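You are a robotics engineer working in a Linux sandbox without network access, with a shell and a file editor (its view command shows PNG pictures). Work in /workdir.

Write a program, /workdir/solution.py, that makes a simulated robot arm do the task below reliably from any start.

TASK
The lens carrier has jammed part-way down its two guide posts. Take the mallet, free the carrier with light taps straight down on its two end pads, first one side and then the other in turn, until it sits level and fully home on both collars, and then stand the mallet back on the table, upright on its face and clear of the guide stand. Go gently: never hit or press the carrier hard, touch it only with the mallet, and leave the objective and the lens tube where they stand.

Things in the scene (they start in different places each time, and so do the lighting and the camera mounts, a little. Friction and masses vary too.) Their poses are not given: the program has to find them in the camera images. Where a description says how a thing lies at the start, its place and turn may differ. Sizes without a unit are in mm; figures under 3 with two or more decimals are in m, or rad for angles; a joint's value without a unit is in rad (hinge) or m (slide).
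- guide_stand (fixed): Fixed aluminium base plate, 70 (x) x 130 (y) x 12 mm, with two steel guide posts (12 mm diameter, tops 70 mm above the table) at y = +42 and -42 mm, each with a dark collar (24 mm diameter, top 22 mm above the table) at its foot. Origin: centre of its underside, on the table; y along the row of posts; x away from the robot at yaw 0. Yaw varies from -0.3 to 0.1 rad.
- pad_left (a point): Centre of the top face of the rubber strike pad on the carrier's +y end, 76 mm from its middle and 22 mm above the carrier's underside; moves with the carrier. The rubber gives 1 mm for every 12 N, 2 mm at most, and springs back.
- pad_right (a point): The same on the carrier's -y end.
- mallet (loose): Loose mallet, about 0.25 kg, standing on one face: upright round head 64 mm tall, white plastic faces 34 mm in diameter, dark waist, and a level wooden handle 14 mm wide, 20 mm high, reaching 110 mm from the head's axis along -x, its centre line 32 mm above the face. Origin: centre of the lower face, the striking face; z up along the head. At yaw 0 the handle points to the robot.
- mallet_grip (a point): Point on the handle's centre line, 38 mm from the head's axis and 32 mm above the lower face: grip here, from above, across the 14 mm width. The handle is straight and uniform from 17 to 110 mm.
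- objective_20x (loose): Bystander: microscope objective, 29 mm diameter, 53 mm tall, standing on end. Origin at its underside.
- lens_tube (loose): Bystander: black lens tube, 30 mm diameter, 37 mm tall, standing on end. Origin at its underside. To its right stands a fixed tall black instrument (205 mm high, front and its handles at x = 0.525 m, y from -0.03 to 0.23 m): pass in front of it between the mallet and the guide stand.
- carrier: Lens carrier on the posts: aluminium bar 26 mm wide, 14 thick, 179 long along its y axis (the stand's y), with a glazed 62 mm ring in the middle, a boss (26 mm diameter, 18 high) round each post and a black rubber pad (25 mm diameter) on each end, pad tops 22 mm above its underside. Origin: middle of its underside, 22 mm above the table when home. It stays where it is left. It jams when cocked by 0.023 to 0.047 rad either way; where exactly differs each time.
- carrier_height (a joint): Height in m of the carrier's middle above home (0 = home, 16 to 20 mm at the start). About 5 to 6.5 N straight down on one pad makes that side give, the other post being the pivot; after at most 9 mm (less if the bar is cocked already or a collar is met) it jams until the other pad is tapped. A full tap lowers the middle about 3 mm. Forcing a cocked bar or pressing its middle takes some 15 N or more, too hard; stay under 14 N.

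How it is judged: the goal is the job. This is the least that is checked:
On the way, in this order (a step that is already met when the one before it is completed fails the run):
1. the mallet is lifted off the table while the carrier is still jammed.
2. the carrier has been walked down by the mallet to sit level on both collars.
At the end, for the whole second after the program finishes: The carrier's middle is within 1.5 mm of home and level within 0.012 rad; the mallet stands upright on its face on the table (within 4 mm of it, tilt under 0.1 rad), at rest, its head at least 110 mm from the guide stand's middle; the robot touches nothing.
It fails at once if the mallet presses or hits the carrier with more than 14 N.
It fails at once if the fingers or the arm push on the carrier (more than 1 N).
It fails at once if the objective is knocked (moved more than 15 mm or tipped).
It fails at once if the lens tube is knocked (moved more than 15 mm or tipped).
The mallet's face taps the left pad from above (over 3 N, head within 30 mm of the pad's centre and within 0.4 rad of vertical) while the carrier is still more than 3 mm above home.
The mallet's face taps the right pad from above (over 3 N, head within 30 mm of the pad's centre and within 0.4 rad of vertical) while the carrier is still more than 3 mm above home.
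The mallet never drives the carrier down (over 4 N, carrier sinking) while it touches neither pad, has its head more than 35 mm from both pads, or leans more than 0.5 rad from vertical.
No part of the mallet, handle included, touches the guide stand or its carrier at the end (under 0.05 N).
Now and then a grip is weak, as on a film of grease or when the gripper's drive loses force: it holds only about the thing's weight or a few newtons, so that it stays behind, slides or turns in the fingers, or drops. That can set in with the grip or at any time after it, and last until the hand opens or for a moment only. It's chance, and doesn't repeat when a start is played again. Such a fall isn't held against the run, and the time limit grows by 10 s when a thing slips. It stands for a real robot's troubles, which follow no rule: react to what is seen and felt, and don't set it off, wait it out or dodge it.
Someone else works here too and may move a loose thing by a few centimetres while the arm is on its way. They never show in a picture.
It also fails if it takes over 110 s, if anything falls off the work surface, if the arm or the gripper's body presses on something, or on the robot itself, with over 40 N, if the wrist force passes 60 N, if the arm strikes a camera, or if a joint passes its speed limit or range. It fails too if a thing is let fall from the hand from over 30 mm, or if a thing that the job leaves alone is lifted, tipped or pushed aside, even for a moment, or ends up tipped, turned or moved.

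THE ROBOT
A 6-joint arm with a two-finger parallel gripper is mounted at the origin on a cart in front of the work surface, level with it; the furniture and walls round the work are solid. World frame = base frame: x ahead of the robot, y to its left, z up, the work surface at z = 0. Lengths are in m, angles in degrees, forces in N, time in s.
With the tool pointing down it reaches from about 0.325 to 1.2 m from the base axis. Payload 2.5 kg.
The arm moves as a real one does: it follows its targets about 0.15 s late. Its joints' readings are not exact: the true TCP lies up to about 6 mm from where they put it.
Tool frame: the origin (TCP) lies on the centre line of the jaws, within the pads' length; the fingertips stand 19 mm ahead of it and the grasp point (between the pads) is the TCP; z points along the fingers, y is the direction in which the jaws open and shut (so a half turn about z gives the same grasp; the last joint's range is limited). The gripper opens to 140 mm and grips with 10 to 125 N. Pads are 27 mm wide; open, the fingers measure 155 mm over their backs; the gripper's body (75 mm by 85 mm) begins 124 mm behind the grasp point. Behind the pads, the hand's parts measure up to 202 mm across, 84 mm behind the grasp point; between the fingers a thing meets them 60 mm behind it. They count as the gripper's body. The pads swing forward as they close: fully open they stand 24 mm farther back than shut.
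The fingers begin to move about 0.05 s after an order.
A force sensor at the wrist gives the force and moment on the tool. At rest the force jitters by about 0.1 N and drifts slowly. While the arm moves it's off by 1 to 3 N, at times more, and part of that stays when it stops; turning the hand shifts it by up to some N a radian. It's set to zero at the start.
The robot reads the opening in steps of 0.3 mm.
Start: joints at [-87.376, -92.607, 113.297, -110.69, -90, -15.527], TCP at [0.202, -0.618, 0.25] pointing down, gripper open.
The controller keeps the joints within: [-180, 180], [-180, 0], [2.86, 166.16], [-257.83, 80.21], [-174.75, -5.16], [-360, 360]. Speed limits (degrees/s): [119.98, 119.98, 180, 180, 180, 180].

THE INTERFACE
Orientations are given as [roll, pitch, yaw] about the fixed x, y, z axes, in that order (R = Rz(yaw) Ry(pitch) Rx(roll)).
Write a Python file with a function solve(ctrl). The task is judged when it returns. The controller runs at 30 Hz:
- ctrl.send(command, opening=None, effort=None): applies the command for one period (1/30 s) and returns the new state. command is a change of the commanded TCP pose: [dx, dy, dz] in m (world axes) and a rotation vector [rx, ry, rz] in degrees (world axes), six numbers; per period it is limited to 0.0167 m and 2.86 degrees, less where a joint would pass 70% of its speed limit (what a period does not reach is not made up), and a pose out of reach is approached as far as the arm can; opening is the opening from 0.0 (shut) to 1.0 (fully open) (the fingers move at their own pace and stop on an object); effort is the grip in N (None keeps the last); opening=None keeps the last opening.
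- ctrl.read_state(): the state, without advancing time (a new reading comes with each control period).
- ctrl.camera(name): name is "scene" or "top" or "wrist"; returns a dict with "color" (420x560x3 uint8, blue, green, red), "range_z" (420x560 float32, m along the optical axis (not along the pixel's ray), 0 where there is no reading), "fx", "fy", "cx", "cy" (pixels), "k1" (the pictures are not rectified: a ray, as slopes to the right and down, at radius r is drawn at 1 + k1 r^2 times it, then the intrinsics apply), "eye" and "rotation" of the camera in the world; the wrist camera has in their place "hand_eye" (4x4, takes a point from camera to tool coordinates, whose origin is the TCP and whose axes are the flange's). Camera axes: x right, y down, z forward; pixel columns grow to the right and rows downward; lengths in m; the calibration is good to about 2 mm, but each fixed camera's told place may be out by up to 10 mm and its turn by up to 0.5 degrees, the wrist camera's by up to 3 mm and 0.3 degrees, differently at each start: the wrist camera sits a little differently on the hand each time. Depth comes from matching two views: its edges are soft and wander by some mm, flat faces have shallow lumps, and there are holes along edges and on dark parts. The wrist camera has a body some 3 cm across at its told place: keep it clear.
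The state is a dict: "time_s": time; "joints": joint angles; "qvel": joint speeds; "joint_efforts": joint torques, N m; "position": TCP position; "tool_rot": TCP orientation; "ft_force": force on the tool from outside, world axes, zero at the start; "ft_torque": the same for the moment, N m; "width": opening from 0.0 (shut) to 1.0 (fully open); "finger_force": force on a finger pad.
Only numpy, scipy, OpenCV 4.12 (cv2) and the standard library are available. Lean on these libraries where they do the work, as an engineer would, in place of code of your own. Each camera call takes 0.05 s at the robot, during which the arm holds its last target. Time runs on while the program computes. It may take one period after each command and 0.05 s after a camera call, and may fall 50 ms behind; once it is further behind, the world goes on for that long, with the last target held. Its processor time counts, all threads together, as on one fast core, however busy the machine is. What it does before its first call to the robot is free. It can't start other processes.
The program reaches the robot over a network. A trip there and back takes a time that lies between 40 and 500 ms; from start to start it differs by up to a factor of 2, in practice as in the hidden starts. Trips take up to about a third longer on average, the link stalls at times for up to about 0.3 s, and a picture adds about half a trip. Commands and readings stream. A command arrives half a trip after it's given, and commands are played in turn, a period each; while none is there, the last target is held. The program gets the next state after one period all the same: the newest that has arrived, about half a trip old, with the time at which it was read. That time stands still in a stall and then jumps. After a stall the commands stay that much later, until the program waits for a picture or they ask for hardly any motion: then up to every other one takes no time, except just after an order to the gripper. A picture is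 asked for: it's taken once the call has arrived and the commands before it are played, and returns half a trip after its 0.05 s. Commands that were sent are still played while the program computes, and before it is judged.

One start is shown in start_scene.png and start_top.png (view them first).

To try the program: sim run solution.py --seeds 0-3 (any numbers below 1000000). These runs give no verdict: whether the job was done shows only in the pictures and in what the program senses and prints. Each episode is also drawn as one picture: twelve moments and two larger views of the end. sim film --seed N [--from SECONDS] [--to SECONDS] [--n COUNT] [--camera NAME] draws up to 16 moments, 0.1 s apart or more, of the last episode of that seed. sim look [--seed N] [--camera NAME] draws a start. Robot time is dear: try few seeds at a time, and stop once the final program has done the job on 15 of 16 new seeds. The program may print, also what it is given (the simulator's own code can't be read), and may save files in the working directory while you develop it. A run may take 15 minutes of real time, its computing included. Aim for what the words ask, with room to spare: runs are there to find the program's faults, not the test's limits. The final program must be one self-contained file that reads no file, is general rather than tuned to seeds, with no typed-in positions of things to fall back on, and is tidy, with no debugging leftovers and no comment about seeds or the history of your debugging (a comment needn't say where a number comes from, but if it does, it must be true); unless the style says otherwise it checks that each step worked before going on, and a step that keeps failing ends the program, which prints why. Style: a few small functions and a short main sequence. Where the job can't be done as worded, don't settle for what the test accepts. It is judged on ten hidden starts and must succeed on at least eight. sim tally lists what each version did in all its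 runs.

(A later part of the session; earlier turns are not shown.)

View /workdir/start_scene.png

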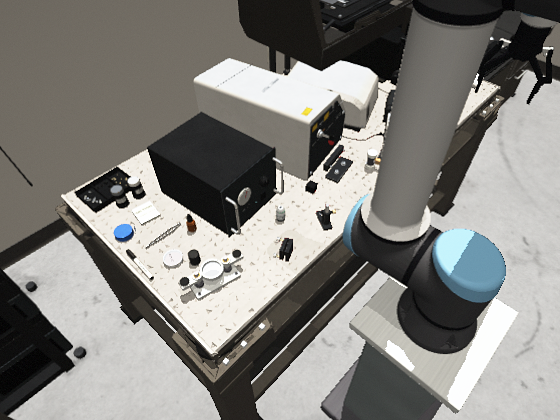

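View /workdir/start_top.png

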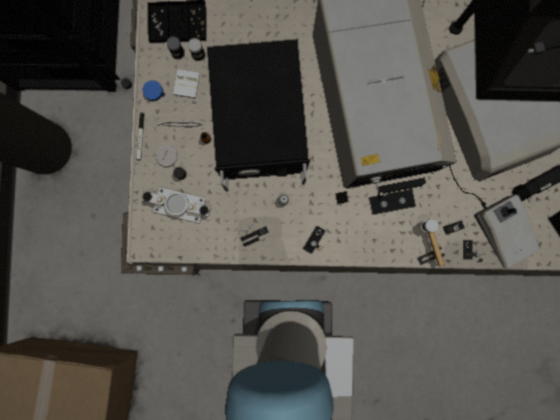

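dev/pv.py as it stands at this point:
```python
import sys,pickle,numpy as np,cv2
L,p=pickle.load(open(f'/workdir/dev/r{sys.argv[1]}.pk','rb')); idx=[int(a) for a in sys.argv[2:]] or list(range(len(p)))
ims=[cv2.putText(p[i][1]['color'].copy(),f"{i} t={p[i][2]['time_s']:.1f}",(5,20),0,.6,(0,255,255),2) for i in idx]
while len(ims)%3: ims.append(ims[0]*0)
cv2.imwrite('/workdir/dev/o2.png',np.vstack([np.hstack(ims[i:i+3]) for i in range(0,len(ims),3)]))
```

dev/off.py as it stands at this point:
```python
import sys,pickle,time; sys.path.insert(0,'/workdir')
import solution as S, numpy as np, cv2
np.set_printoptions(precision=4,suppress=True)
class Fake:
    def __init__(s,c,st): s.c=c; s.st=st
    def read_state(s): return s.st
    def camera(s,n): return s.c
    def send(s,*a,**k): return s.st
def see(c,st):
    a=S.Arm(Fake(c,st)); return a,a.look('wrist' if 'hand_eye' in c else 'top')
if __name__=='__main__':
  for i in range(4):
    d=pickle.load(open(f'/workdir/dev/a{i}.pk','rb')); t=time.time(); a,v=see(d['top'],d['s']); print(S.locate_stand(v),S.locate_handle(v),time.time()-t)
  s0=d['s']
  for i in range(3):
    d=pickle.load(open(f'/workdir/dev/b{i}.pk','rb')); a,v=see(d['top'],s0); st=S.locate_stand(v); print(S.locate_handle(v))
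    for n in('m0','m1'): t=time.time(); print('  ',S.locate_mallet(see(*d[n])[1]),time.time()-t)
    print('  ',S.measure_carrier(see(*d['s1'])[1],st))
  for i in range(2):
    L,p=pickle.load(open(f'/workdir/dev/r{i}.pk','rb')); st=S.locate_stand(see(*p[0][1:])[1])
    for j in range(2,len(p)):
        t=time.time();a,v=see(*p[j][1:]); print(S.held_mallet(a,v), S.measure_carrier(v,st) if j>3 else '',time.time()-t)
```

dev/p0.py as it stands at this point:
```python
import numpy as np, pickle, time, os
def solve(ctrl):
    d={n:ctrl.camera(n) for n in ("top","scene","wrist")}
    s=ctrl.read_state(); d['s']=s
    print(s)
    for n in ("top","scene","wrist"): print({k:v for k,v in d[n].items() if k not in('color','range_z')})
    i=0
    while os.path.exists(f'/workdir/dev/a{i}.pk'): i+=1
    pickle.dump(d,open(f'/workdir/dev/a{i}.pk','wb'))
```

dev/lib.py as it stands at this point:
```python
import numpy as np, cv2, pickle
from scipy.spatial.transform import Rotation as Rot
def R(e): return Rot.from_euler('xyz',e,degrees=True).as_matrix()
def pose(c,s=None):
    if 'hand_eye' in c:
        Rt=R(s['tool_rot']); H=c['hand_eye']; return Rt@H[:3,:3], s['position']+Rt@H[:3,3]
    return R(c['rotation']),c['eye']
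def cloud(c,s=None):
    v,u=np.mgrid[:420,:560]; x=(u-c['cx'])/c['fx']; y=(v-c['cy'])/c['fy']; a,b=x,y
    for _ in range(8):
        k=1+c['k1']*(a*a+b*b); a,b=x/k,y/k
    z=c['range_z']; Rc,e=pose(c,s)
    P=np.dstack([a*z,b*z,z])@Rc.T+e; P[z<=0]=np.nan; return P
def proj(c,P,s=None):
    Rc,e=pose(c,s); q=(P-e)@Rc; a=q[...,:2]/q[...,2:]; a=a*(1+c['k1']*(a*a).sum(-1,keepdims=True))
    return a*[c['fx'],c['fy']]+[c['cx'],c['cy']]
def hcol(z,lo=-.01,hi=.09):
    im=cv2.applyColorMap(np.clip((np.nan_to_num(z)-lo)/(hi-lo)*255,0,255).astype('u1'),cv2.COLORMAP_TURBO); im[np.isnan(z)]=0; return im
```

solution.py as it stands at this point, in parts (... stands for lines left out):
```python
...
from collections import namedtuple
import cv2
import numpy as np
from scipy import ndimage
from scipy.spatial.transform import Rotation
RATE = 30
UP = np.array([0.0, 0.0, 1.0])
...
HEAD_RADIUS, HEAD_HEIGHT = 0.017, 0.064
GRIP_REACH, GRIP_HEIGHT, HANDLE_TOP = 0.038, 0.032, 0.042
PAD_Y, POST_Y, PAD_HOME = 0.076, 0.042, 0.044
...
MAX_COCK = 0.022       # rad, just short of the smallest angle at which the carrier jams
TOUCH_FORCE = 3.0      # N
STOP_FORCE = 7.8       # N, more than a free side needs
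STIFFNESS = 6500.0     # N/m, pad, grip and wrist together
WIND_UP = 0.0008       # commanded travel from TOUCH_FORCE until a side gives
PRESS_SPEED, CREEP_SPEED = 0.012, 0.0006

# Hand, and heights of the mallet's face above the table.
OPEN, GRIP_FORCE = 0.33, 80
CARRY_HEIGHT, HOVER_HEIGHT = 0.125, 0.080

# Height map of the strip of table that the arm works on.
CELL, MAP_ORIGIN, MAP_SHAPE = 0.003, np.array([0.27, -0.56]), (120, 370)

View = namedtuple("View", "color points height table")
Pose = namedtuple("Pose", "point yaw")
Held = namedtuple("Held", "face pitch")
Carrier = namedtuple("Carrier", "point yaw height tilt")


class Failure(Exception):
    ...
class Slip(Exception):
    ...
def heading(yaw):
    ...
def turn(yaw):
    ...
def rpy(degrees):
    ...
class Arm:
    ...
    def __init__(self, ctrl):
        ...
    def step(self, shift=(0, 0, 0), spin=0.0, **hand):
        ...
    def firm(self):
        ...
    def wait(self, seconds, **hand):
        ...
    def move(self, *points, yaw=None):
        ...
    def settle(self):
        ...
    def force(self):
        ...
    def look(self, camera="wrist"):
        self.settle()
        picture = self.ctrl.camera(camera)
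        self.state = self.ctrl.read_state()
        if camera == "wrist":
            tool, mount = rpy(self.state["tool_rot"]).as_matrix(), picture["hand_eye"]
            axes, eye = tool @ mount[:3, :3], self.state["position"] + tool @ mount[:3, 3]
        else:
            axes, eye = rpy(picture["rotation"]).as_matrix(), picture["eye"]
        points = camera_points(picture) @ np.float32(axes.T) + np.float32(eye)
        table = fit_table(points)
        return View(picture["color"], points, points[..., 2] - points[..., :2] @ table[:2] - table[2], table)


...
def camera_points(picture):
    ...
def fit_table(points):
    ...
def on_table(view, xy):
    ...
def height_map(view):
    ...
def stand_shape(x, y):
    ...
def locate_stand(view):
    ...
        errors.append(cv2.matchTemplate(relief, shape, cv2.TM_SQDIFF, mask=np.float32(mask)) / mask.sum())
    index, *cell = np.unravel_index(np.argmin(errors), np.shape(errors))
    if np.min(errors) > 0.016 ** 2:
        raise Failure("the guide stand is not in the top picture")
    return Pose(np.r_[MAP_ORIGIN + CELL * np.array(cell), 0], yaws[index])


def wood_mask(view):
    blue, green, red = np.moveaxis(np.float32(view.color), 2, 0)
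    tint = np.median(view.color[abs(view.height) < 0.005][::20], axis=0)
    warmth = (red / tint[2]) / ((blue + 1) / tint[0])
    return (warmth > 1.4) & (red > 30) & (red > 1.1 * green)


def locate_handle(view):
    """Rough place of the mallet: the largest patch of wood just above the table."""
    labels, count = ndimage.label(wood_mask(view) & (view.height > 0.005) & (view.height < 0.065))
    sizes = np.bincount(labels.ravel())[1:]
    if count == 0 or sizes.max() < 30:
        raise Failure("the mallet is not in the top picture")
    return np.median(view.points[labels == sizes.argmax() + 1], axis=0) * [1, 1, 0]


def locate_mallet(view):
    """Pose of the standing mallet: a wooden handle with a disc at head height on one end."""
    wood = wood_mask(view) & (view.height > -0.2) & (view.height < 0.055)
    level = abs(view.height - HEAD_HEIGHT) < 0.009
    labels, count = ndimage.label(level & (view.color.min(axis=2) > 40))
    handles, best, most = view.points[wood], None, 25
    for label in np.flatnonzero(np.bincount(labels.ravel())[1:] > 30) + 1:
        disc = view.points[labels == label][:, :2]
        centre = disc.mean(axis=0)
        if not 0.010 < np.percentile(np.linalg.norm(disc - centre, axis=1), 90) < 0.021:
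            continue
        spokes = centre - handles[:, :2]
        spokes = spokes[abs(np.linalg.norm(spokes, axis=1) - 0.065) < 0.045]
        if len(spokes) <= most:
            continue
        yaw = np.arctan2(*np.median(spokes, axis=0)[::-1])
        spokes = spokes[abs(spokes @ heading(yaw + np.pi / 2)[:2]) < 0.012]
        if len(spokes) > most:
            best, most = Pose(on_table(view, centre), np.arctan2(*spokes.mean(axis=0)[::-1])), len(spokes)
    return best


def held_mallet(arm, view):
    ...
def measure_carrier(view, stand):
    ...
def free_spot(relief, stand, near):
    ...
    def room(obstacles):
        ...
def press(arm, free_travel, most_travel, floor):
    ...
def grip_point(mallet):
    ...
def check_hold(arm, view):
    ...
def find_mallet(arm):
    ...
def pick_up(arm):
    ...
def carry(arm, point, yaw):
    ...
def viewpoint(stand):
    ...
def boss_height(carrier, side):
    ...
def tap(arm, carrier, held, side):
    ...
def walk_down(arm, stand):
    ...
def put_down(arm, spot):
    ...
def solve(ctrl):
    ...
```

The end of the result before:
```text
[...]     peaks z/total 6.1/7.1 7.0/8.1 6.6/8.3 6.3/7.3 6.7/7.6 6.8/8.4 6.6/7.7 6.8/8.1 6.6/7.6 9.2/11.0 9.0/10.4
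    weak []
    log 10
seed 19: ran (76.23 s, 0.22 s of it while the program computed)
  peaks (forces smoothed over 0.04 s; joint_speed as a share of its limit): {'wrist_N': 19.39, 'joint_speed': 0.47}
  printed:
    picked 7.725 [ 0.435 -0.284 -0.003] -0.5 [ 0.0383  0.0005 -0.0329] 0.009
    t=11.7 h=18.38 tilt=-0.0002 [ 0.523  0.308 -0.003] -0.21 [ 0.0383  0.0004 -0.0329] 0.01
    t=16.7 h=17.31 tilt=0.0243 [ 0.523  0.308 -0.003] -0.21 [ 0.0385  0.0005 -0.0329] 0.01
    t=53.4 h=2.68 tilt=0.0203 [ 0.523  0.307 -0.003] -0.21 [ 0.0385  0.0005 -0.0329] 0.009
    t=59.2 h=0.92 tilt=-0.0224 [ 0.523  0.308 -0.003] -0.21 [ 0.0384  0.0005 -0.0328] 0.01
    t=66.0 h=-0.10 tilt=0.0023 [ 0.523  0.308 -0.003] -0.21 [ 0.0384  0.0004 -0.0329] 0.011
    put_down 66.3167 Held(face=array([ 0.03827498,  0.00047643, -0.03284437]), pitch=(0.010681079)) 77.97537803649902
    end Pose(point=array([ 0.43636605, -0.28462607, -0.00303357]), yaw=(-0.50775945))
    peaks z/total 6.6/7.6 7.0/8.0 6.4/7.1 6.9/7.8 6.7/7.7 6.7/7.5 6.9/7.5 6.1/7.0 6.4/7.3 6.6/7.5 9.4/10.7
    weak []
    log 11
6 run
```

```bash
cd /workdir; cat > dev/inj.py <<'E'

_send=_Rec.send
def _weak(s,cmd,opening=None,effort=None):
    st=s.c.read_state(); t=st['time_s']
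    if not hasattr(s,'ph'): s.ph=0
    if s.ph==0 and t>INJ_T and st['finger_force']>60 and INJ_IF(st): s.ph=1; s.w=INJ_W0; s.t0=t; s.n=0; print('inject',t,st['position'])
    if s.ph==1:
        s.n+=1
        if opening is not None and opening>.1: s.ph=2
        elif s.n>INJ_N: s.ph=2; opening=0.; effort=80
        else:
            s.w=min(s.w+INJ_RATE,INJ_W1); opening=s.w/140; effort=10
    return _send(s,cmd,opening,effort)
_Rec.send=_weak
E
cat > dev/gi.sh <<'E'
cd /workdir; (cat solution.py dev/rec.py; echo "$2"; cat dev/inj.py) > dev/run$3.py; sim run dev/run$3.py --seeds $1 | sed 's/np.float..//g'
E
cat > dev/p3.py <<'E'
def solve(ctrl):
    arm=Arm(ctrl); view=arm.look("top"); handle=locate_handle(view)
    arm.step(opening=OPEN); arm.move(handle+0.17*UP,yaw=0.); pick_up(arm); arm.watch_grip=False
    arm.move([*arm.target[:2],.112]); arm.wait(.5,effort=10)
    for w in np.arange(11.5,15.1,.125):
        arm.wait(.2,opening=w/140); v=arm.look(); h=held_mallet(arm,v); print(w,round(arm.state['width']*140,2),round(arm.state['finger_force'],2),h)
        if arm.state['finger_force']<.01: break
    arm.wait(1); arm.look()
E
cat solution.py dev/p3.py dev/rec.py > dev/run.py; sim run dev/run.py --seeds 20 | sed 's/np.float..//g'
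```

```text
seed 20: stopped at 3.29 s: the force at the wrist passed 60 N (3.29 s)
  peaks (forces smoothed over 0.04 s; joint_speed as a share of its limit): {'wrist_N': 86.67, 'joint_speed': 0.4}; upsets: ['mallet was moved 26 mm at 1.9 s']
  printed:
    peaks z/total
    weak []
    log 12
seed 20 drawn, picture: /workdir/pics/film_20_20.png
1 run
```

```bash
cd /workdir/dev; python3 pv.py 12; python3 plot.py 12; python3 - <<'E'
from off import *
L,p=pickle.load(open('r12.pk','rb'))
print(S.locate_handle(see(*p[0][1:])[1]))
for q in p[1:]: print(q[2]['position'],S.locate_mallet(see(*q[1:])[1]))
print(L[-25:,:10])
E
```

View /workdir/pics/film_20_20.png

View /workdir/dev/o2.png

```text
[0.6652 0.2302 0.    ]
[[ 2.3833  0.4764 -0.1158  0.2027  0.4143 -0.2304  0.2135 -0.4196  3.216
   0.671 ]
 [ 2.4083  0.4825 -0.1046  0.2017  0.4161 -0.2269  0.2132 -0.8862  2.3608
  -0.1163]
 [ 2.4583  0.4886 -0.0934  0.2006  0.419  -0.2213  0.2127 -3.3445 -2.8401
   0.6074]
 [ 2.4917  0.4946 -0.0823  0.1996  0.4219 -0.2162  0.2123 -3.0219 -3.2366
   0.5712]
 [ 2.525   0.5006 -0.0713  0.1985  0.4259 -0.2093  0.2116 -3.2681 -3.0007
  -0.3096]
 [ 2.5667  0.5066 -0.0604  0.1975  0.4319 -0.1986  0.2106 -2.7039 -2.3553
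   0.1358]
 [ 2.6     0.5125 -0.0496  0.1965  0.4373 -0.1889  0.2097 -2.5319 -2.5726
   0.5204]
 [ 2.6417  0.5183 -0.0388  0.1955  0.4445 -0.176   0.2085 -2.6052 -2.2805
  -0.1017]
 [ 2.6667  0.5241 -0.0282  0.1945  0.4489 -0.1679  0.2077 -2.134  -0.5341
  -0.1322]
 [ 2.6917  0.5298 -0.0178  0.1935  0.4534 -0.1597  0.2069 -1.8976 -0.8875
   0.8327]
 [ 2.7333  0.5355 -0.0074  0.1925  0.461  -0.1459  0.2056 -2.0483 -0.2946
   1.5731]
 [ 2.7667  0.5411  0.0028  0.1915  0.4672 -0.1347  0.2046 -1.9859  0.2016
  -0.0087]
 [ 2.8083  0.5466  0.0129  0.1906  0.4748 -0.1207  0.2033 -2.0228 -0.3128
   0.9793]
 [ 2.8333  0.552   0.0228  0.1896  0.4794 -0.1124  0.2025 -1.9232  0.4859
   1.6925]
 [ 2.8333  0.5573  0.0326  0.1887  0.4794 -0.1124  0.2025 -1.9232  0.4859
   1.6925]
 [ 2.8583  0.5625  0.0422  0.1878  0.4839 -0.104   0.2017 -1.1702 -0.3106
   0.7411]
 [ 2.9333  0.5677  0.0516  0.1869  0.4975 -0.0791  0.1994 -0.8345 -0.7288
   0.4515]
 [ 2.95    0.5727  0.0608  0.186   0.5004 -0.0737  0.1989 -1.5572 -0.0029
   1.3126]
 [ 2.9583  0.5777  0.0699  0.1852  0.5019 -0.0709  0.1986 -1.0623 -0.2789
   1.5291]
 [ 2.9917  0.5825  0.0788  0.1843  0.5078 -0.0601  0.1976 -1.6632 -1.3763
   0.8875]
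 [ 3.0667  0.5872  0.0875  0.1835  0.521  -0.036   0.1953 -1.451  -2.3429
   0.8025]
 [ 3.1     0.5919  0.0959  0.1827  0.5267 -0.0254  0.1944 -0.9463 -1.7766
   0.669 ]
 [ 3.1417  0.5964  0.1042  0.1819  0.5337 -0.0124  0.1931 -1.0089 -1.0647
   0.6473]
 [ 3.175   0.6008  0.1122  0.1812  0.5393 -0.0022  0.1922 -2.4869 -0.9632
  -0.4313]
 [ 3.2083  0.605   0.12    0.1804  0.5448  0.008   0.1912 -2.5997 -2.2631
   0.3959]]
/workdir/dev/plot.py:7: RuntimeWarning: invalid value encountered in log10
  s=10**np.floor(np.log10((b-a)/n)); s*=[k for k in(1,2,5,10) if (b-a)/(s*k)<=n][0]; return np.arange(np.ceil(a/s)*s,b,s)
Traceback (most recent call last):
  File "/workdir/dev/plot.py", line 18, in <module>
    cv2.imwrite('/workdir/dev/o1.png',np.vstack([plot([(t,L[:,3]*1e3),(t,L[:,6]*1e3)],title='z',ylim=(L[:,6].min()*1e3,min(L[:,6].max()*1e3,150))),plot([(t,L[:,7+i]) for i in range(3)],title='F'),plot([(t,L[:,10+i]) for i in range(3)],title='M'),plot([(t,L[:,13]*140),(t,L[:,14])],title='width mm, finger force',ylim=(0,100))]))
                                                 ~~~~^^^^^^^^^^^^^^^^^^^^^^^^^^^^^^^^^^^^^^^^^^^^^^^^^^^^^^^^^^^^^^^^^^^^^^^^^^^^^^^^^^^^^^^^^^^^^
  File "/workdir/dev/plot.py", line 9, in plot
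    for y in ticks(y0,y1,10): cv2.line(im,(50,int(fy(y))),(w,int(fy(y))),(225,)*3); cv2.putText(im,'%g'%round(y,4),(2,int(fy(y))+4),0,.4,0)
             ~~~~~^^^^^^^^^^
  File "/workdir/dev/plot.py", line 7, in ticks
    s=10**np.floor(np.log10((b-a)/n)); s*=[k for k in(1,2,5,10) if (b-a)/(s*k)<=n][0]; return np.arange(np.ceil(a/s)*s,b,s)
                                          ~~~~~~~~~~~~~~~~~~~~~~~~~~~~~~~~~~~~~~~~^^^
IndexError: list index out of range
```

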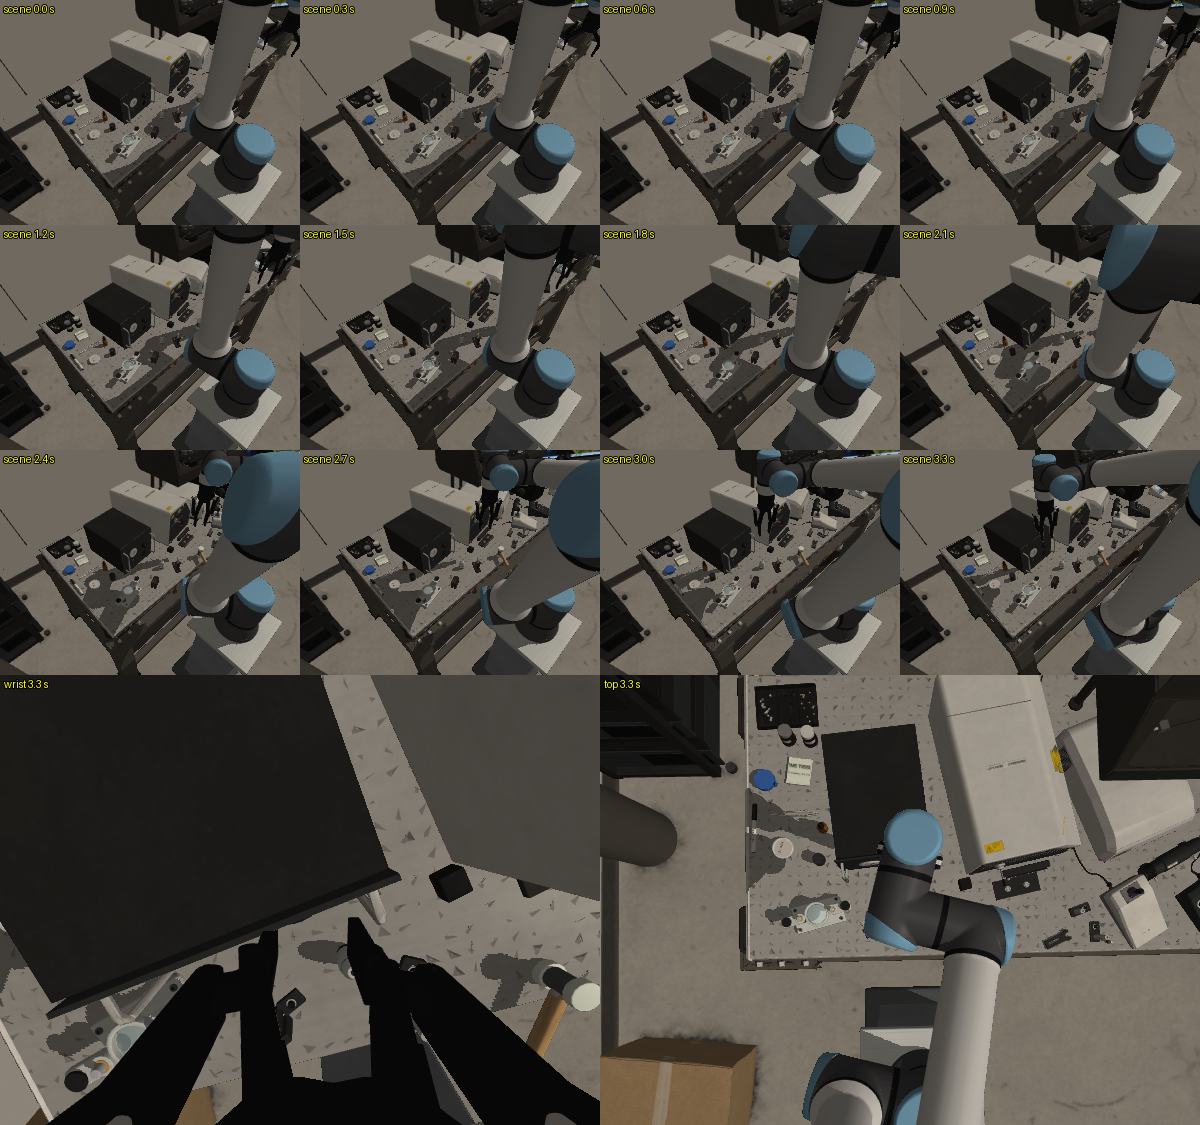

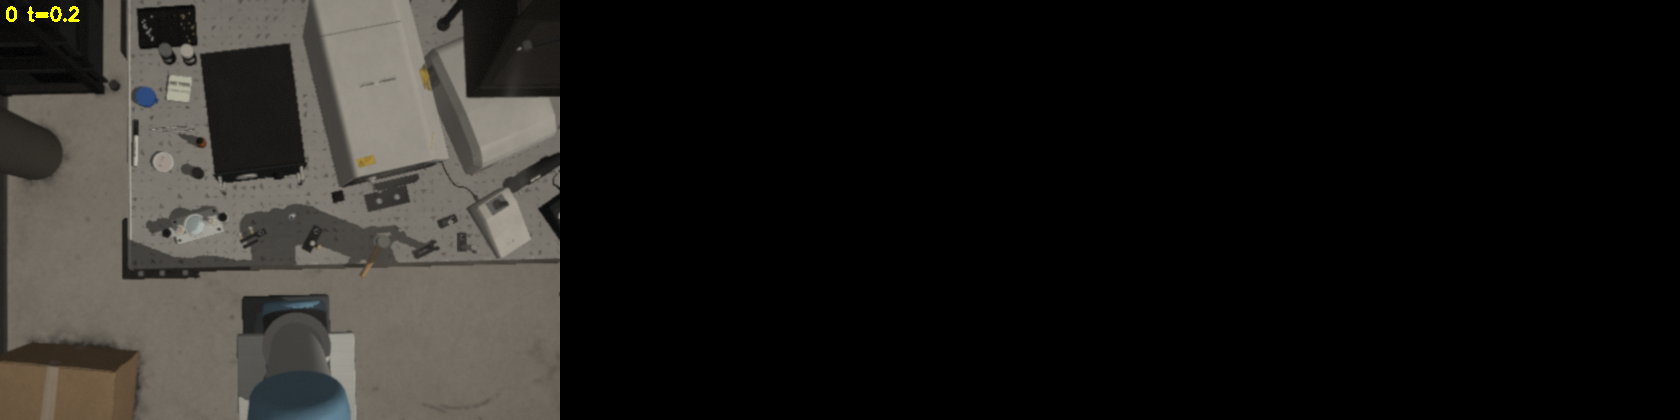

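```bash
cd /workdir; python3 - <<'E'
s=open('solution.py').read()
a=s.index("def locate_handle"); b=s.index("def locate_mallet")
s=s[:a]+'''def locate_handle(view):
    """Rough place of the mallet: the longest streak of wood in the working strip.

    The rays are followed to handle height, since depth is poor where the handle overhangs the table.
    """
    labels, count = ndimage.label(wood_mask(view), np.ones((3, 3)))
    best, longest = None, 0.04
    for label in np.flatnonzero(np.bincount(labels.ravel())[1:] > 15) + 1:
        patch = (labels == label) & np.isfinite(view.height)
        if not ((view.height[patch] > 0) & (view.height[patch] < 0.075)).any():
            continue
        rays = view.points[patch] - view.eye
        points = np.float32(view.eye + rays * (HANDLE_TOP - view.eye[2]) / rays[:, 2:])
        centre, sides, _ = cv2.minAreaRect(points[:, :2].copy())
        if longest < max(sides) < 0.13 and min(sides) < 0.03 and centre[0] < FRONT_LIMIT:
            best, longest = np.array([*centre, 0]), max(sides)
        print("   blob", np.round(centre, 3), np.round(sides, 3))  # DEV1
    if best is None:
        raise Failure("the mallet is not in the top picture")
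    return best


'''+s[b:]
s=s.replace('"color points height table"','"color points height table eye"')
s=s.replace('''        return View(picture["color"], points, points[..., 2] - points[..., :2] @ table[:2] - table[2], table)''','''        height = points[..., 2] - points[..., :2] @ table[:2] - table[2]
        return View(picture["color"], points, height, table, eye)''')
s=s.replace("CARRY_HEIGHT, HOVER_HEIGHT = 0.125, 0.080","CARRY_HEIGHT, HOVER_HEIGHT = 0.125, 0.080\nFRONT_LIMIT = 0.50     # the tall instruments begin a little beyond this x")
open('solution.py','w').write(s)
E
cat > dev/p0.py <<'E'
import pickle,time
def solve(ctrl):
    c=ctrl.camera('top'); pickle.dump((c,ctrl.read_state()),open('/workdir/dev/t%d.pk'%abs(c['eye'][0]*1e7),'wb'))
E
sim run dev/p0.py --seeds 21-44 | tail -1
cat > dev/v6.py <<'E'
from off import *; import glob
from lib import proj
T=[pickle.load(open(f,'rb')) for f in sorted(glob.glob('t*.pk'))]+[pickle.load(open(f'r{i}.pk','rb'))[1][0][1:] for i in range(13)]
ims=[]
for i,(c,s) in enumerate(T):
    a,v=see(c,s); im=c['color'].copy(); im[S.wood_mask(v)]=(0,0,255)
    try:
        h=S.locate_handle(v); st=S.locate_stand(v); print(i,h,st.point,round(st.yaw,1))
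        for q in(h+[0,0,.04],st.point+[0,0,.05]): cv2.circle(im,tuple(int(x) for x in proj(c,q)),8,(0,255,0))
    except S.Failure as e: print(i,'FAIL',e)
    ims.append(im[160:310,110:510])
while len(ims)%4: ims.append(ims[0]*0)
cv2.imwrite('o1.png',np.vstack([np.hstack(ims[i:i+4]) for i in range(0,len(ims),4)]))
E
cd dev; python3 v6.py
```

View /workdir/dev/o1.png

```text
24 run
   blob [0.657 0.235] [0.018 0.022]
   blob [ 0.338 -0.229] [0.014 0.088]
0 [ 0.3379 -0.2289  0.    ] [0.411 0.265 0.   ] -0.3
   blob [0.655 0.229] [0.021 0.019]
   blob [ 0.345 -0.2  ] [0.011 0.084]
1 [ 0.3447 -0.2001  0.    ] [0.396 0.319 0.   ] -0.4
   blob [0.666 0.254] [0.023 0.019]
   blob [ 0.342 -0.276] [0.081 0.016]
2 [ 0.3418 -0.2756  0.    ] [0.501 0.331 0.   ] -0.6
   blob [0.662 0.237] [0.019 0.021]
   blob [ 0.38  -0.329] [0.012 0.087]
3 [ 0.3802 -0.3295  0.    ] [0.426 0.349 0.   ] -0.2
   blob [0.682 0.245] [0.021 0.021]
   blob [ 0.387 -0.252] [0.086 0.013]
4 [ 0.387  -0.2516  0.    ] [0.525 0.364 0.   ] 0.3
   blob [ 0.337 -0.264] [0.083 0.013]
5 [ 0.3369 -0.2644  0.    ] [0.519 0.349 0.   ] 0.0
   blob [0.66  0.245] [0.019 0.021]
   blob [ 0.361 -0.278] [0.012 0.091]
6 [ 0.3605 -0.2779  0.    ] [0.474 0.325 0.   ] 0.3
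   blob [0.658 0.245] [0.015 0.019]
   blob [ 0.322 -0.261] [0.011 0.081]
7 [ 0.3222 -0.2613  0.    ] [0.501 0.325 0.   ] 0.0
   blob [0.658 0.236] [0.016 0.022]
   blob [ 0.362 -0.263] [0.08  0.011]
8 [ 0.3618 -0.2635  0.    ] [0.492 0.283 0.   ] -0.3
   blob [0.671 0.234] [0.021 0.022]
   blob [ 0.372 -0.183] [0.014 0.085]
9 [ 0.3719 -0.1828  0.    ] [0.519 0.355 0.   ] -0.3
   blob [0.676 0.248] [0.017 0.02 ]
   blob [ 0.385 -0.109] [0.01 0.09]
10 [ 0.3853 -0.1091  0.    ] [0.531 0.31  0.   ] -0.3
   blob [0.671 0.238] [0.019 0.021]
   blob [ 0.391 -0.291] [0.013 0.093]
11 [ 0.391  -0.2909  0.    ] [0.48  0.253 0.   ] -0.4
   blob [0.674 0.237] [0.019 0.021]
   blob [ 0.367 -0.195] [0.075 0.013]
12 [ 0.3669 -0.1953  0.    ] [0.444 0.313 0.   ] -0.2
   blob [0.671 0.259] [0.017 0.021]
   blob [ 0.355 -0.249] [0.011 0.061]
13 [ 0.355  -0.2489  0.    ] [0.411 0.373 0.   ] -0.3
   blob [0.664 0.244] [0.008 0.016]
   blob [ 0.35  -0.248] [0.011 0.088]
14 [ 0.3495 -0.2483  0.    ] [0.441 0.37  0.   ] 0.1
   blob [0.66  0.254] [0.019 0.02 ]
   blob [ 0.338 -0.197] [0.004 0.036]
15 FAIL the mallet is not in the top picture
   blob [0.664 0.23 ] [0.013 0.019]
   blob [ 0.384 -0.229] [0.005 0.045]
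16 [ 0.3837 -0.2293  0.    ] [0.498 0.307 0.   ] 0.2
   blob [0.679 0.247] [0.011 0.021]
   blob [ 0.394 -0.191] [0.086 0.013]
17 [ 0.3944 -0.1909  0.    ] [0.444 0.331 0.   ] 0.0
   blob [0.668 0.238] [0.021 0.021]
18 FAIL the mallet is not in the top picture
   blob [0.669 0.241] [0.021 0.019]
   blob [ 0.371 -0.164] [0.013 0.085]
19 [ 0.3714 -0.1642  0.    ] [0.483 0.334 0.   ] 0.0
   blob [0.663 0.241] [0.021 0.021]
   blob [ 0.391 -0.329] [0.016 0.088]
20 [ 0.3911 -0.329   0.    ] [0.399 0.304 0.   ] 0.1
   blob [0.667 0.246] [0.021 0.019]
   blob [ 0.389 -0.337] [0.089 0.014]
21 [ 0.3892 -0.3374  0.    ] [0.465 0.358 0.   ] 0.0
   blob [0.678 0.243] [0.021 0.022]
   blob [ 0.318 -0.256] [0.083 0.013]
22 [ 0.3181 -0.2561  0.    ] [0.513 0.376 0.   ] -0.1
   blob [0.675 0.244] [0.019 0.021]
   blob [ 0.345 -0.22 ] [0.081 0.012]
23 [ 0.345  -0.2204  0.    ] [0.486 0.361 0.   ] 0.1
   blob [0.669 0.236] [0.019 0.02 ]
   blob [ 0.396 -0.285] [0.013 0.092]
24 [ 0.3962 -0.2846  0.    ] [0.435 0.361 0.   ] 0.4
   blob [0.67  0.241] [0.018 0.021]
   blob [ 0.394 -0.219] [0.014 0.093]
25 [ 0.3938 -0.2191  0.    ] [0.492 0.364 0.   ] -0.5
   blob [0.654 0.24 ] [0.022 0.021]
   blob [ 0.358 -0.297] [0.016 0.091]
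26 [ 0.3579 -0.2967  0.    ] [0.504 0.28  0.   ] -0.7
   blob [0.668 0.244] [0.017 0.021]
   blob [ 0.34  -0.233] [0.013 0.084]
27 [ 0.3403 -0.2327  0.    ] [0.459 0.301 0.   ] -0.3
   blob [0.67  0.247] [0.02  0.021]
   blob [ 0.314 -0.257] [0.085 0.013]
28 [ 0.314  -0.2568  0.    ] [0.468 0.298 0.   ] -0.4
   blob [0.678 0.245] [0.015 0.019]
   blob [ 0.4   -0.131] [0.087 0.012]
29 [ 0.4004 -0.1305  0.    ] [0.495 0.298 0.   ] -0.6
   blob [0.659 0.244] [0.013 0.02 ]
   blob [ 0.309 -0.257] [0.08  0.011]
30 [ 0.3092 -0.2569  0.    ] [0.453 0.319 0.   ] -0.1
   blob [0.667 0.246] [0.015 0.019]
   blob [ 0.319 -0.236] [0.009 0.082]
31 [ 0.3194 -0.2358  0.    ] [0.423 0.298 0.   ] -0.3
   blob [0.667 0.251] [0.023 0.021]
   blob [ 0.425 -0.295] [0.013 0.095]
32 [ 0.4253 -0.2949  0.    ] [0.411 0.328 0.   ] 0.3
   blob [0.663 0.233] [0.021 0.019]
   blob [ 0.348 -0.247] [0.014 0.075]
33 [ 0.3479 -0.2466  0.    ] [0.489 0.271 0.   ] -0.4
   blob [0.67  0.247] [0.02  0.022]
   blob [ 0.355 -0.191] [0.082 0.012]
34 [ 0.3545 -0.1915  0.    ] [0.513 0.268 0.   ] -0.5
   blob [0.673 0.251] [0.015 0.019]
   blob [ 0.394 -0.242] [0.012 0.088]
35 [ 0.3944 -0.2416  0.    ] [0.531 0.325 0.   ] -0.2
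   blob [0.666 0.232] [0.023 0.021]
   blob [ 0.322 -0.202] [0.01  0.041]
36 [ 0.322 -0.202  0.   ] [0.447 0.25  0.   ] 0.3
```

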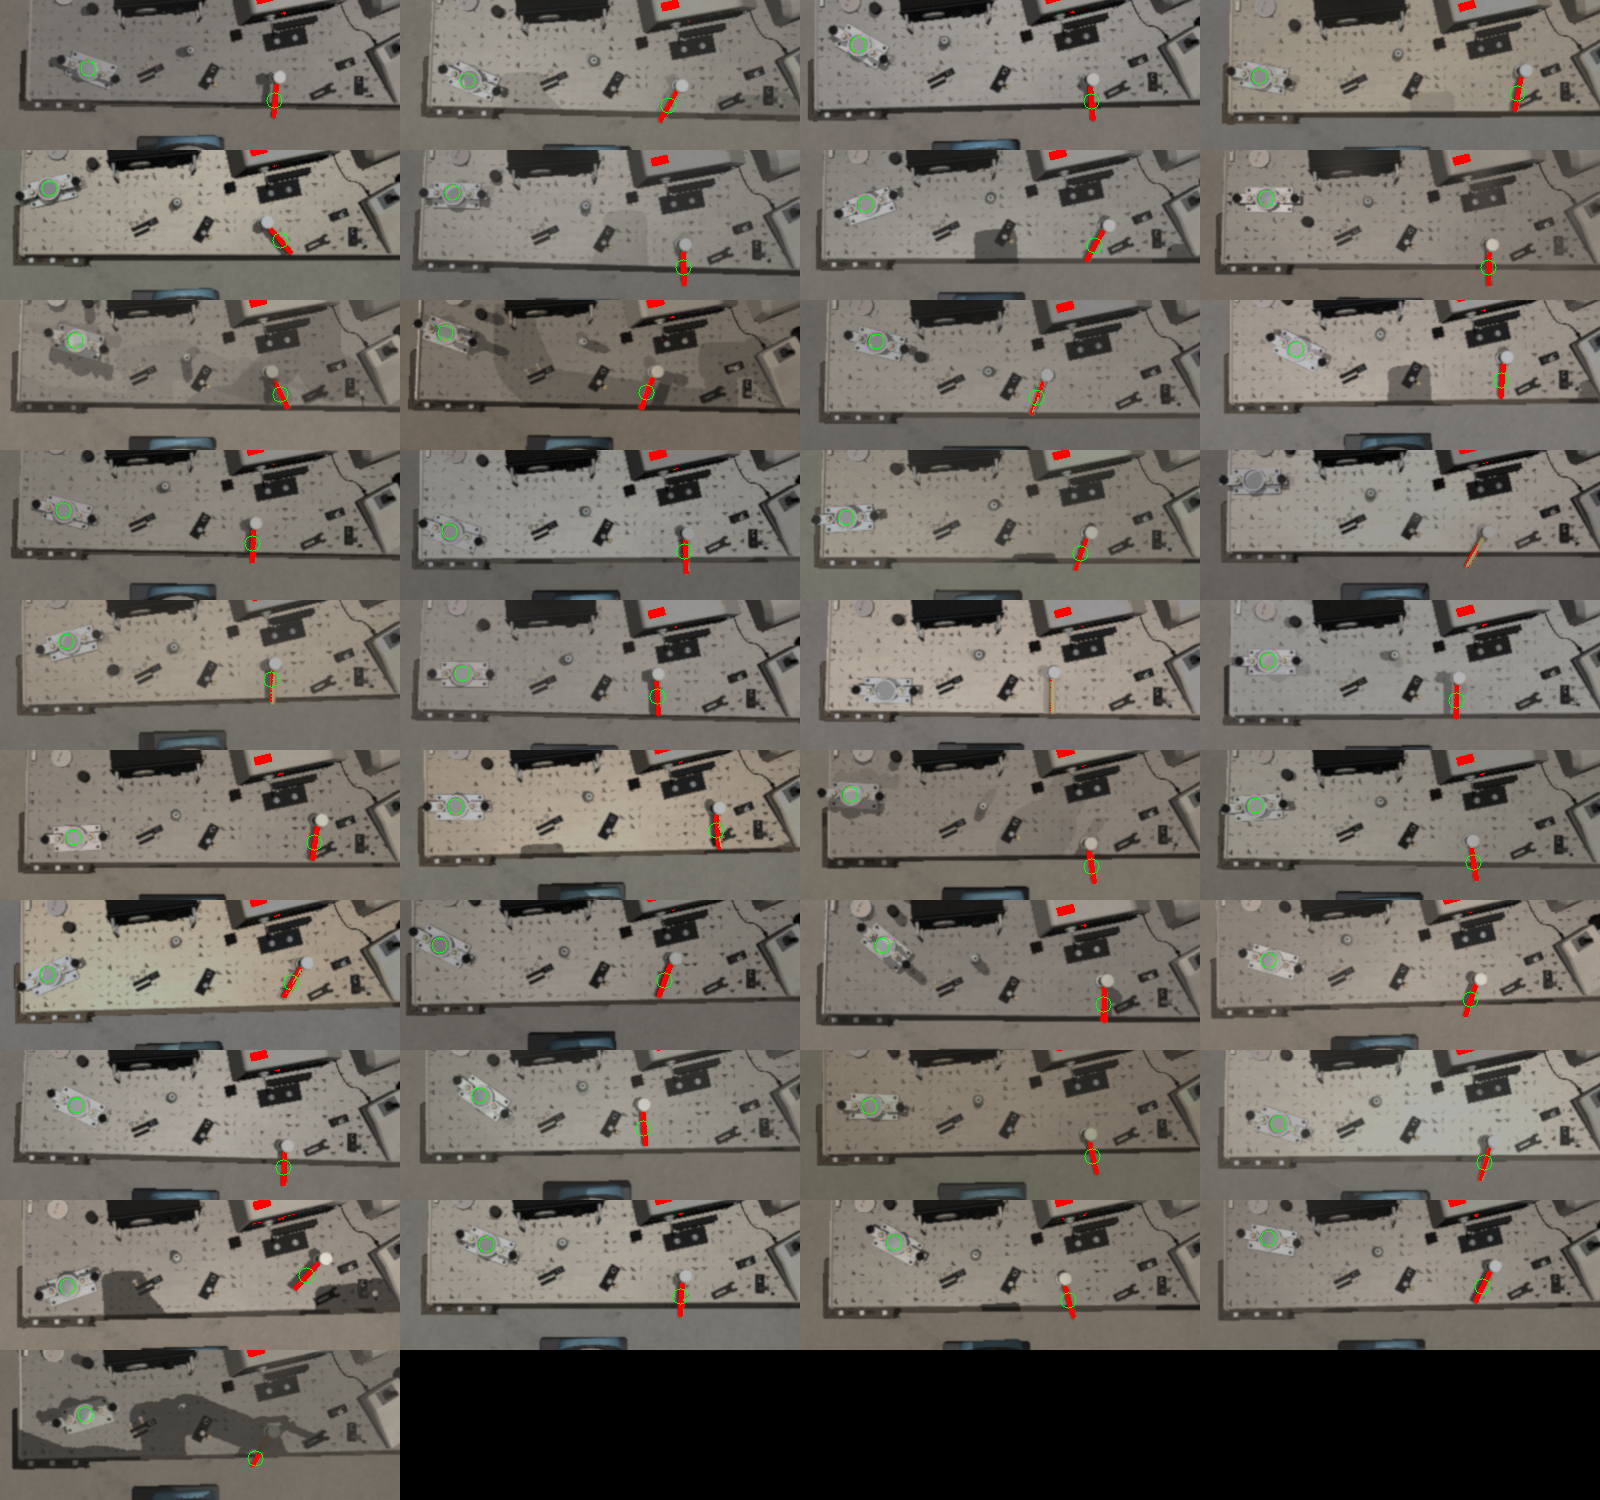

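```bash
cd /workdir/dev; cat > v7.py <<'E'
from off import *; from lib import hcol
from scipy.spatial import cKDTree
import glob
obs=[]
for i in range(12):
    L,p=pickle.load(open(f'r{i}.pk','rb')); j=[k for k in range(len(p)) if p[k][0]=='wrist' and p[k][2]['position'][1]>.2][0]
    a,v=see(*p[j][1:]); loc=(v.points-a.state['position'])@S.turn(a.yaw)
    m=(abs(loc[...,1])<.004)&(loc[...,0]<.015)&(loc[...,0]>-.06)&(abs(loc[...,2]-.01)<.007)
    tint=np.median(v.color[abs(v.height)<.005],axis=0); c=v.color[m]/tint
    if m.sum(): print(i,tint,np.percentile(v.color[m][:,2],[5,50]),np.percentile(c[:,2]/c[:,0],[5,50]),np.percentile(c[:,2]/c[:,1],[5,50]))
    if i==6:
        for z in np.arange(0,.14,.01):
            k=(abs(loc[...,2]-z)<.005)&(abs(loc[...,0])<.03)&(abs(loc[...,1])<.1)
            if k.sum()>10: print('  z',round(z,2),np.percentile(abs(loc[k][:,1]),99),np.percentile(loc[k][:,0],99))
    k=(v.height>.075)&(v.points[...,0]>.5)&(np.hypot(loc[...,0],loc[...,1])>.11); obs.append(v.points[k][::3])
obs=np.vstack(obs); im=np.full((300,300),np.nan); ij=((obs[:,:2]-[.45,.05])*1000).astype(int); k=((ij>=0)&(ij<300)).all(1); np.fmax.at(im,tuple(ij[k].T),obs[k,2])
o=cv2.resize(hcol(im,0,.25)[::-1,::-1],None,fx=3,fy=3)
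for q in np.arange(0,300,25):
    cv2.putText(o,'%.3f'%(.75-q/1000),(0,q*3+4),0,.4,(255,255,255)); cv2.putText(o,'|%.3f'%(.35-q/1000),(q*3,890),0,.4,(255,255,255))
cv2.imwrite('o1.png',o)
E
python3 v7.py
```

View /workdir/dev/o1.png

```text
0 [157. 181. 195.] [115.  149.5] [1.5877 1.8156] [1.1088 1.2667]
1 [142. 153. 157.] [73. 90.] [1.7874 1.9351] [1.2282 1.2732]
2 [129. 139. 144.] [0. 9.] [nan nan] [nan nan]
3 [134. 152. 158.] [114. 126.] [1.7839 1.8748] [1.2354 1.2613]
4 [162. 172. 173.] [112. 120.] [1.7252 1.7961] [1.2269 1.2531]
5 [149. 160. 161.] [ 98.7 105. ] [1.721  1.8335] [1.2108 1.2454]
6 [138. 161. 170.] [111.9 119. ] [1.7286 1.8286] [1.2162 1.245 ]
  z 0.0 0.059908865509292836 0.02772434488563681
  z 0.01 0.018014936263502517 0.01776539454668368
  z 0.02 0.04282429497904741 0.027868454417547404
  z 0.03 0.043732590913786666 0.02991246384223515
  z 0.04 0.057699680583658326 0.018822764292195093
  z 0.05 0.05359632312969304 0.022030490249697356
  z 0.06 0.047087477182649135 0.016189673717589708
  z 0.07 0.04789250424935693 0.014830891497955573
  z 0.08 0.04744190469501669 0.014653131252954895
  z 0.09 0.05029597200409162 0.014573733336461583
  z 0.1 0.05326310603666156 0.014746594626661813
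  z 0.11 0.05463826132747244 0.01502306555099944
  z 0.12 0.056316438858449475 0.019529502446886816
  z 0.13 0.057276368739689686 0.019908862072190867
  z 0.14 0.05811036234911621 0.02016130632571755
7 [167. 181. 185.] [ 89. 107.] [1.5089 1.7019] [1.1696 1.2141]
8 [141. 155. 161.] [ 94. 101.] [1.5553 1.7029] [1.1699 1.2096]
9 [135. 147. 150.] [76. 98.] [1.6584 1.8138] [1.1909 1.2289]
10 [130. 146. 153.] [ 77. 174.] [1.6421 1.76  ] [1.1567 1.1895]
11 [157. 171. 175.] [115. 120.] [1.7494 1.8247] [1.2414 1.2703]
/workdir/dev/v7.py:10: RuntimeWarning: invalid value encountered in divide
  if m.sum(): print(i,tint,np.percentile(v.color[m][:,2],[5,50]),np.percentile(c[:,2]/c[:,0],[5,50]),np.percentile(c[:,2]/c[:,1],[5,50]))
/workdir/dev/v7.py:10: RuntimeWarning: divide by zero encountered in divide
  if m.sum(): print(i,tint,np.percentile(v.color[m][:,2],[5,50]),np.percentile(c[:,2]/c[:,0],[5,50]),np.percentile(c[:,2]/c[:,1],[5,50]))
```

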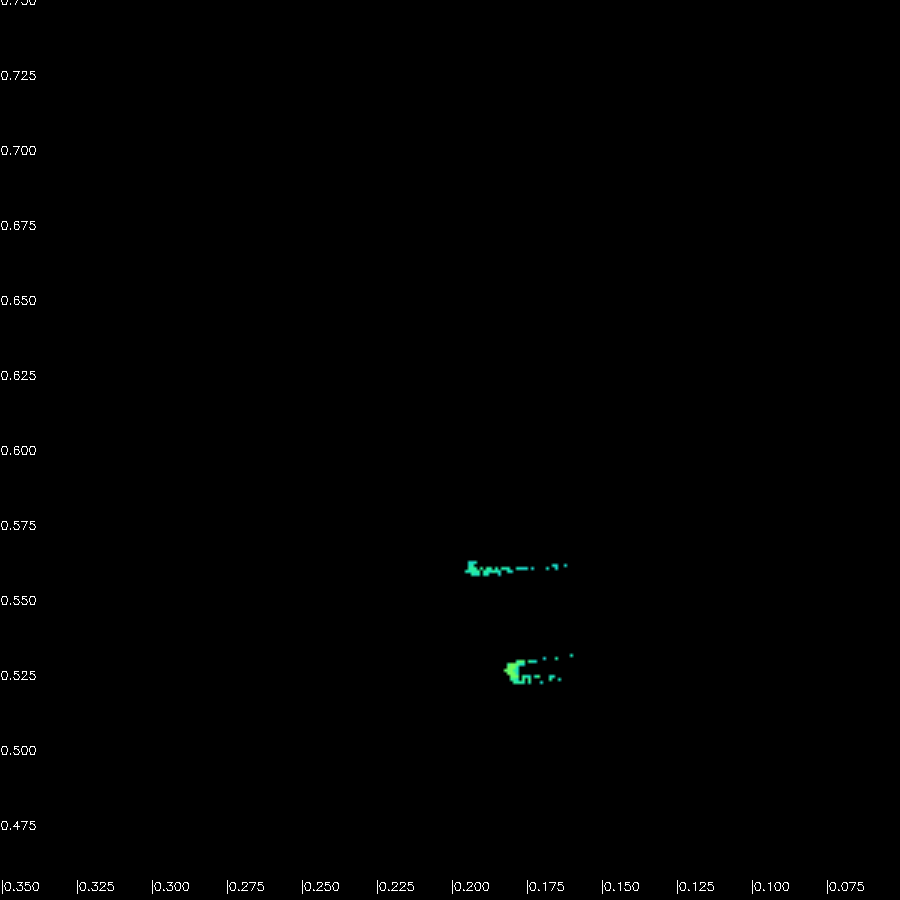

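```bash
cd /workdir; python3 - <<'E'
s=open('solution.py').read()
a=s.index("def wood_mask"); b=s.index("def locate_handle")
s=s[:a]+'''def wood_mask(view):
    """Pixels that are more orange than the table, whatever the colour of the light."""
    tint = np.median(view.color[abs(view.height) < 0.005][::20], axis=0)
    blue, green, red = np.moveaxis(view.color / np.float32(tint), 2, 0)
    return (red > 1.22 * blue) & (red > 1.04 * green) & (red > 0.25)


'''+s[b:]
open('solution.py','w').write(s)
E
cd dev; python3 v6.py | grep -v "blob \[0.6" | awk '/blob/{printf "%s",$0;next}{print " ->",$1,$2}'; cd ..; sed -i '/# DEV1/d' solution.py
cat solution.py dev/p3.py dev/rec.py > dev/run.py; sim run dev/run.py --seeds 20 | sed 's/np.float..//g'
```

```text
   blob [ 0.338 -0.229] [0.019 0.092] -> 0 [
   blob [0.998 0.272] [0.016 0.011]   blob [ 0.345 -0.2  ] [0.016 0.085] -> 1 [
   blob [1.012 0.302] [0.008 0.014]   blob [ 0.342 -0.276] [0.021 0.081] -> 2 [
   blob [ 0.378 -0.33 ] [0.017 0.096] -> 3 [
   blob [ 0.387 -0.252] [0.09  0.016] -> 4 [
   blob [ 0.338 -0.264] [0.087 0.018] -> 5 [
   blob [0.975 0.263] [0.008 0.012]   blob [ 0.361 -0.278] [0.016 0.092] -> 6 [
   blob [ 0.324 -0.261] [0.016 0.083] -> 7 [
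   blob [ 0.365 -0.262] [0.088 0.016] -> 8 [
   blob [1.017 0.279] [0.014 0.014]   blob [0.988 0.252] [0.011 0.011]   blob [ 0.372 -0.183] [0.018 0.09 ] -> 9 [
   blob [ 0.386 -0.11 ] [0.015 0.093] -> 10 [
   blob [ 0.39  -0.291] [0.016 0.095] -> 11 [
   blob [1.018 0.284] [0.011 0.008]   blob [ 0.368 -0.195] [0.078 0.019] -> 12 [
   blob [0.988 0.279] [0.011 0.008]   blob [ 0.356 -0.251] [0.064 0.015] -> 13 [
   blob [ 0.349 -0.249] [0.017 0.092] -> 14 [
   blob [1.003 0.3  ] [0.012 0.01 ]   blob [ 0.342 -0.206] [0.018 0.069] -> 15 [
   blob [ 0.368 -0.229] [0.016 0.082] -> 16 [
   blob [ 0.39 -0.19] [0.093 0.016] -> 17 [
   blob [ 0.382 -0.17 ] [0.011 0.091] -> 18 [
   blob [1.016 0.287] [0.014 0.011]   blob [0.987 0.26 ] [0.011 0.008]   blob [ 0.373 -0.163] [0.016 0.087] -> 19 [
   blob [1.005 0.289] [0.012 0.012]   blob [ 0.392 -0.329] [0.017 0.091] -> 20 [
   blob [ 0.385 -0.339] [0.097 0.02 ] -> 21 [
   blob [1.021 0.289] [0.014 0.009]   blob [ 0.32  -0.258] [0.086 0.018] -> 22 [
   blob [1.023 0.293] [0.011 0.008]   blob [ 0.346 -0.22 ] [0.084 0.015] -> 23 [
   blob [ 0.396 -0.285] [0.016 0.097] -> 24 [
   blob [ 0.394 -0.219] [0.017 0.094] -> 25 [
   blob [0.998 0.285] [0.011 0.011]   blob [0.97 0.26] [0.011 0.011]   blob [ 0.358 -0.296] [0.091 0.021] -> 26 [
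   blob [1.014 0.289] [0.011 0.011]   blob [ 0.341 -0.232] [0.017 0.085] -> 27 [
   blob [1.017 0.29 ] [0.014 0.008]   blob [ 0.315 -0.258] [0.087 0.016] -> 28 [
   blob [ 0.4   -0.131] [0.093 0.016] -> 29 [
   blob [ 0.312 -0.259] [0.084 0.016] -> 30 [
   blob [ 0.32  -0.237] [0.015 0.083] -> 31 [
   blob [1.012 0.3  ] [0.016 0.01 ]   blob [ 0.425 -0.295] [0.016 0.096] -> 32 [
   blob [ 0.349 -0.249] [0.021 0.077] -> 33 [
   blob [1.014 0.292] [0.014 0.008]   blob [0.989 0.295] [0.019 0.007]   blob [ 0.355 -0.193] [0.082 0.015] -> 34 [
   blob [ 0.395 -0.242] [0.017 0.089] -> 35 [
   blob [1.014 0.28 ] [0.014 0.011]   blob [ 0.341 -0.215] [0.017 0.09 ] -> 36 [
seed 20: ran (20.76 s)
  peaks (forces smoothed over 0.04 s; joint_speed as a share of its limit): {'wrist_N': 7.39, 'joint_speed': 0.37}; upsets: ['mallet was moved 26 mm at 1.5 s']
  printed:
    picked 6.825 [ 0.372 -0.22  -0.003] -0.55 [ 0.0383 -0.0006 -0.0322] 0.015
    11.5 12.0 52.64 Held(face=array([ 0.03814297, -0.00077114, -0.03207994]), pitch=(0.016637286))
    11.625 12.0 50.04 Held(face=array([ 0.03825615, -0.00079399, -0.03208473]), pitch=(0.014947464))
    11.75 12.28 47.44 Held(face=array([ 0.03817428, -0.00055639, -0.03204994]), pitch=(0.01546187))
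    11.875 12.28 44.83 Held(face=array([ 0.03815715, -0.00075315, -0.03206945]), pitch=(0.014536602))
    12.0 12.28 42.22 Held(face=array([ 0.0381117 , -0.00056268, -0.03200163]), pitch=(0.01614585))
    12.125 12.55 39.6 Held(face=array([ 0.03825096, -0.00057688, -0.03199778]), pitch=(0.0161894))
    12.25 12.55 36.97 Held(face=array([ 0.03810623, -0.00053667, -0.03201314]), pitch=(0.017937122))
    12.375 12.55 34.35 Held(face=array([ 0.03820614, -0.000544  , -0.03199184]), pitch=(0.013778973))
    12.5 12.83 31.71 Held(face=array([ 0.03811196, -0.00083709, -0.03197902]), pitch=(0.016503531))
    12.625 12.83 29.08 Held(face=array([ 0.03806282, -0.00079392, -0.03197233]), pitch=(0.014522259))
    12.75 13.11 26.44 Held(face=array([ 0.03816364, -0.00078241, -0.03196903]), pitch=(0.016508603))
    12.875 13.11 23.79 Held(face=array([ 0.03808443, -0.0007476 , -0.03195013]), pitch=(0.016422972))
    13.0 13.11 21.14 Held(face=array([ 0.03820558, -0.00057919, -0.03194743]), pitch=(0.016240733))
    13.125 13.39 18.49 Held(face=array([ 0.03798095, -0.00051886, -0.03195078]), pitch=(0.017265169))
    13.25 13.39 15.83 Held(face=array([ 0.03819908, -0.00077887, -0.03192496]), pitch=(0.015444311))
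    13.375 13.39 13.17 Held(face=array([ 0.03823811, -0.00045928, -0.03187955]), pitch=(0.015967343))
    13.5 13.67 10.52 Held(face=array([ 0.03804244, -0.0008811 , -0.03191401]), pitch=(0.01717673))
    13.625 13.67 7.86 Held(face=array([ 0.03807028, -0.00059356, -0.03194617]), pitch=(0.017530851))
    13.75 13.67 5.15 Held(face=array([ 0.0379691 , -0.00075245, -0.03196017]), pitch=(0.020067658))
    13.875 13.95 4.32 Held(face=array([-0.00709336, -0.00058927, -0.0523809 ]), pitch=(0.90411115))
    14.0 13.95 0.0 Held(face=array([-0.05394062, -0.00141698, -0.12074283]), pitch=(0.96402377))
    peaks z/total
    weak [((8.5), (17.8), 27)]
    log 13
seed 20 drawn, picture: /workdir/pics/film_45_20.png
1 run
```

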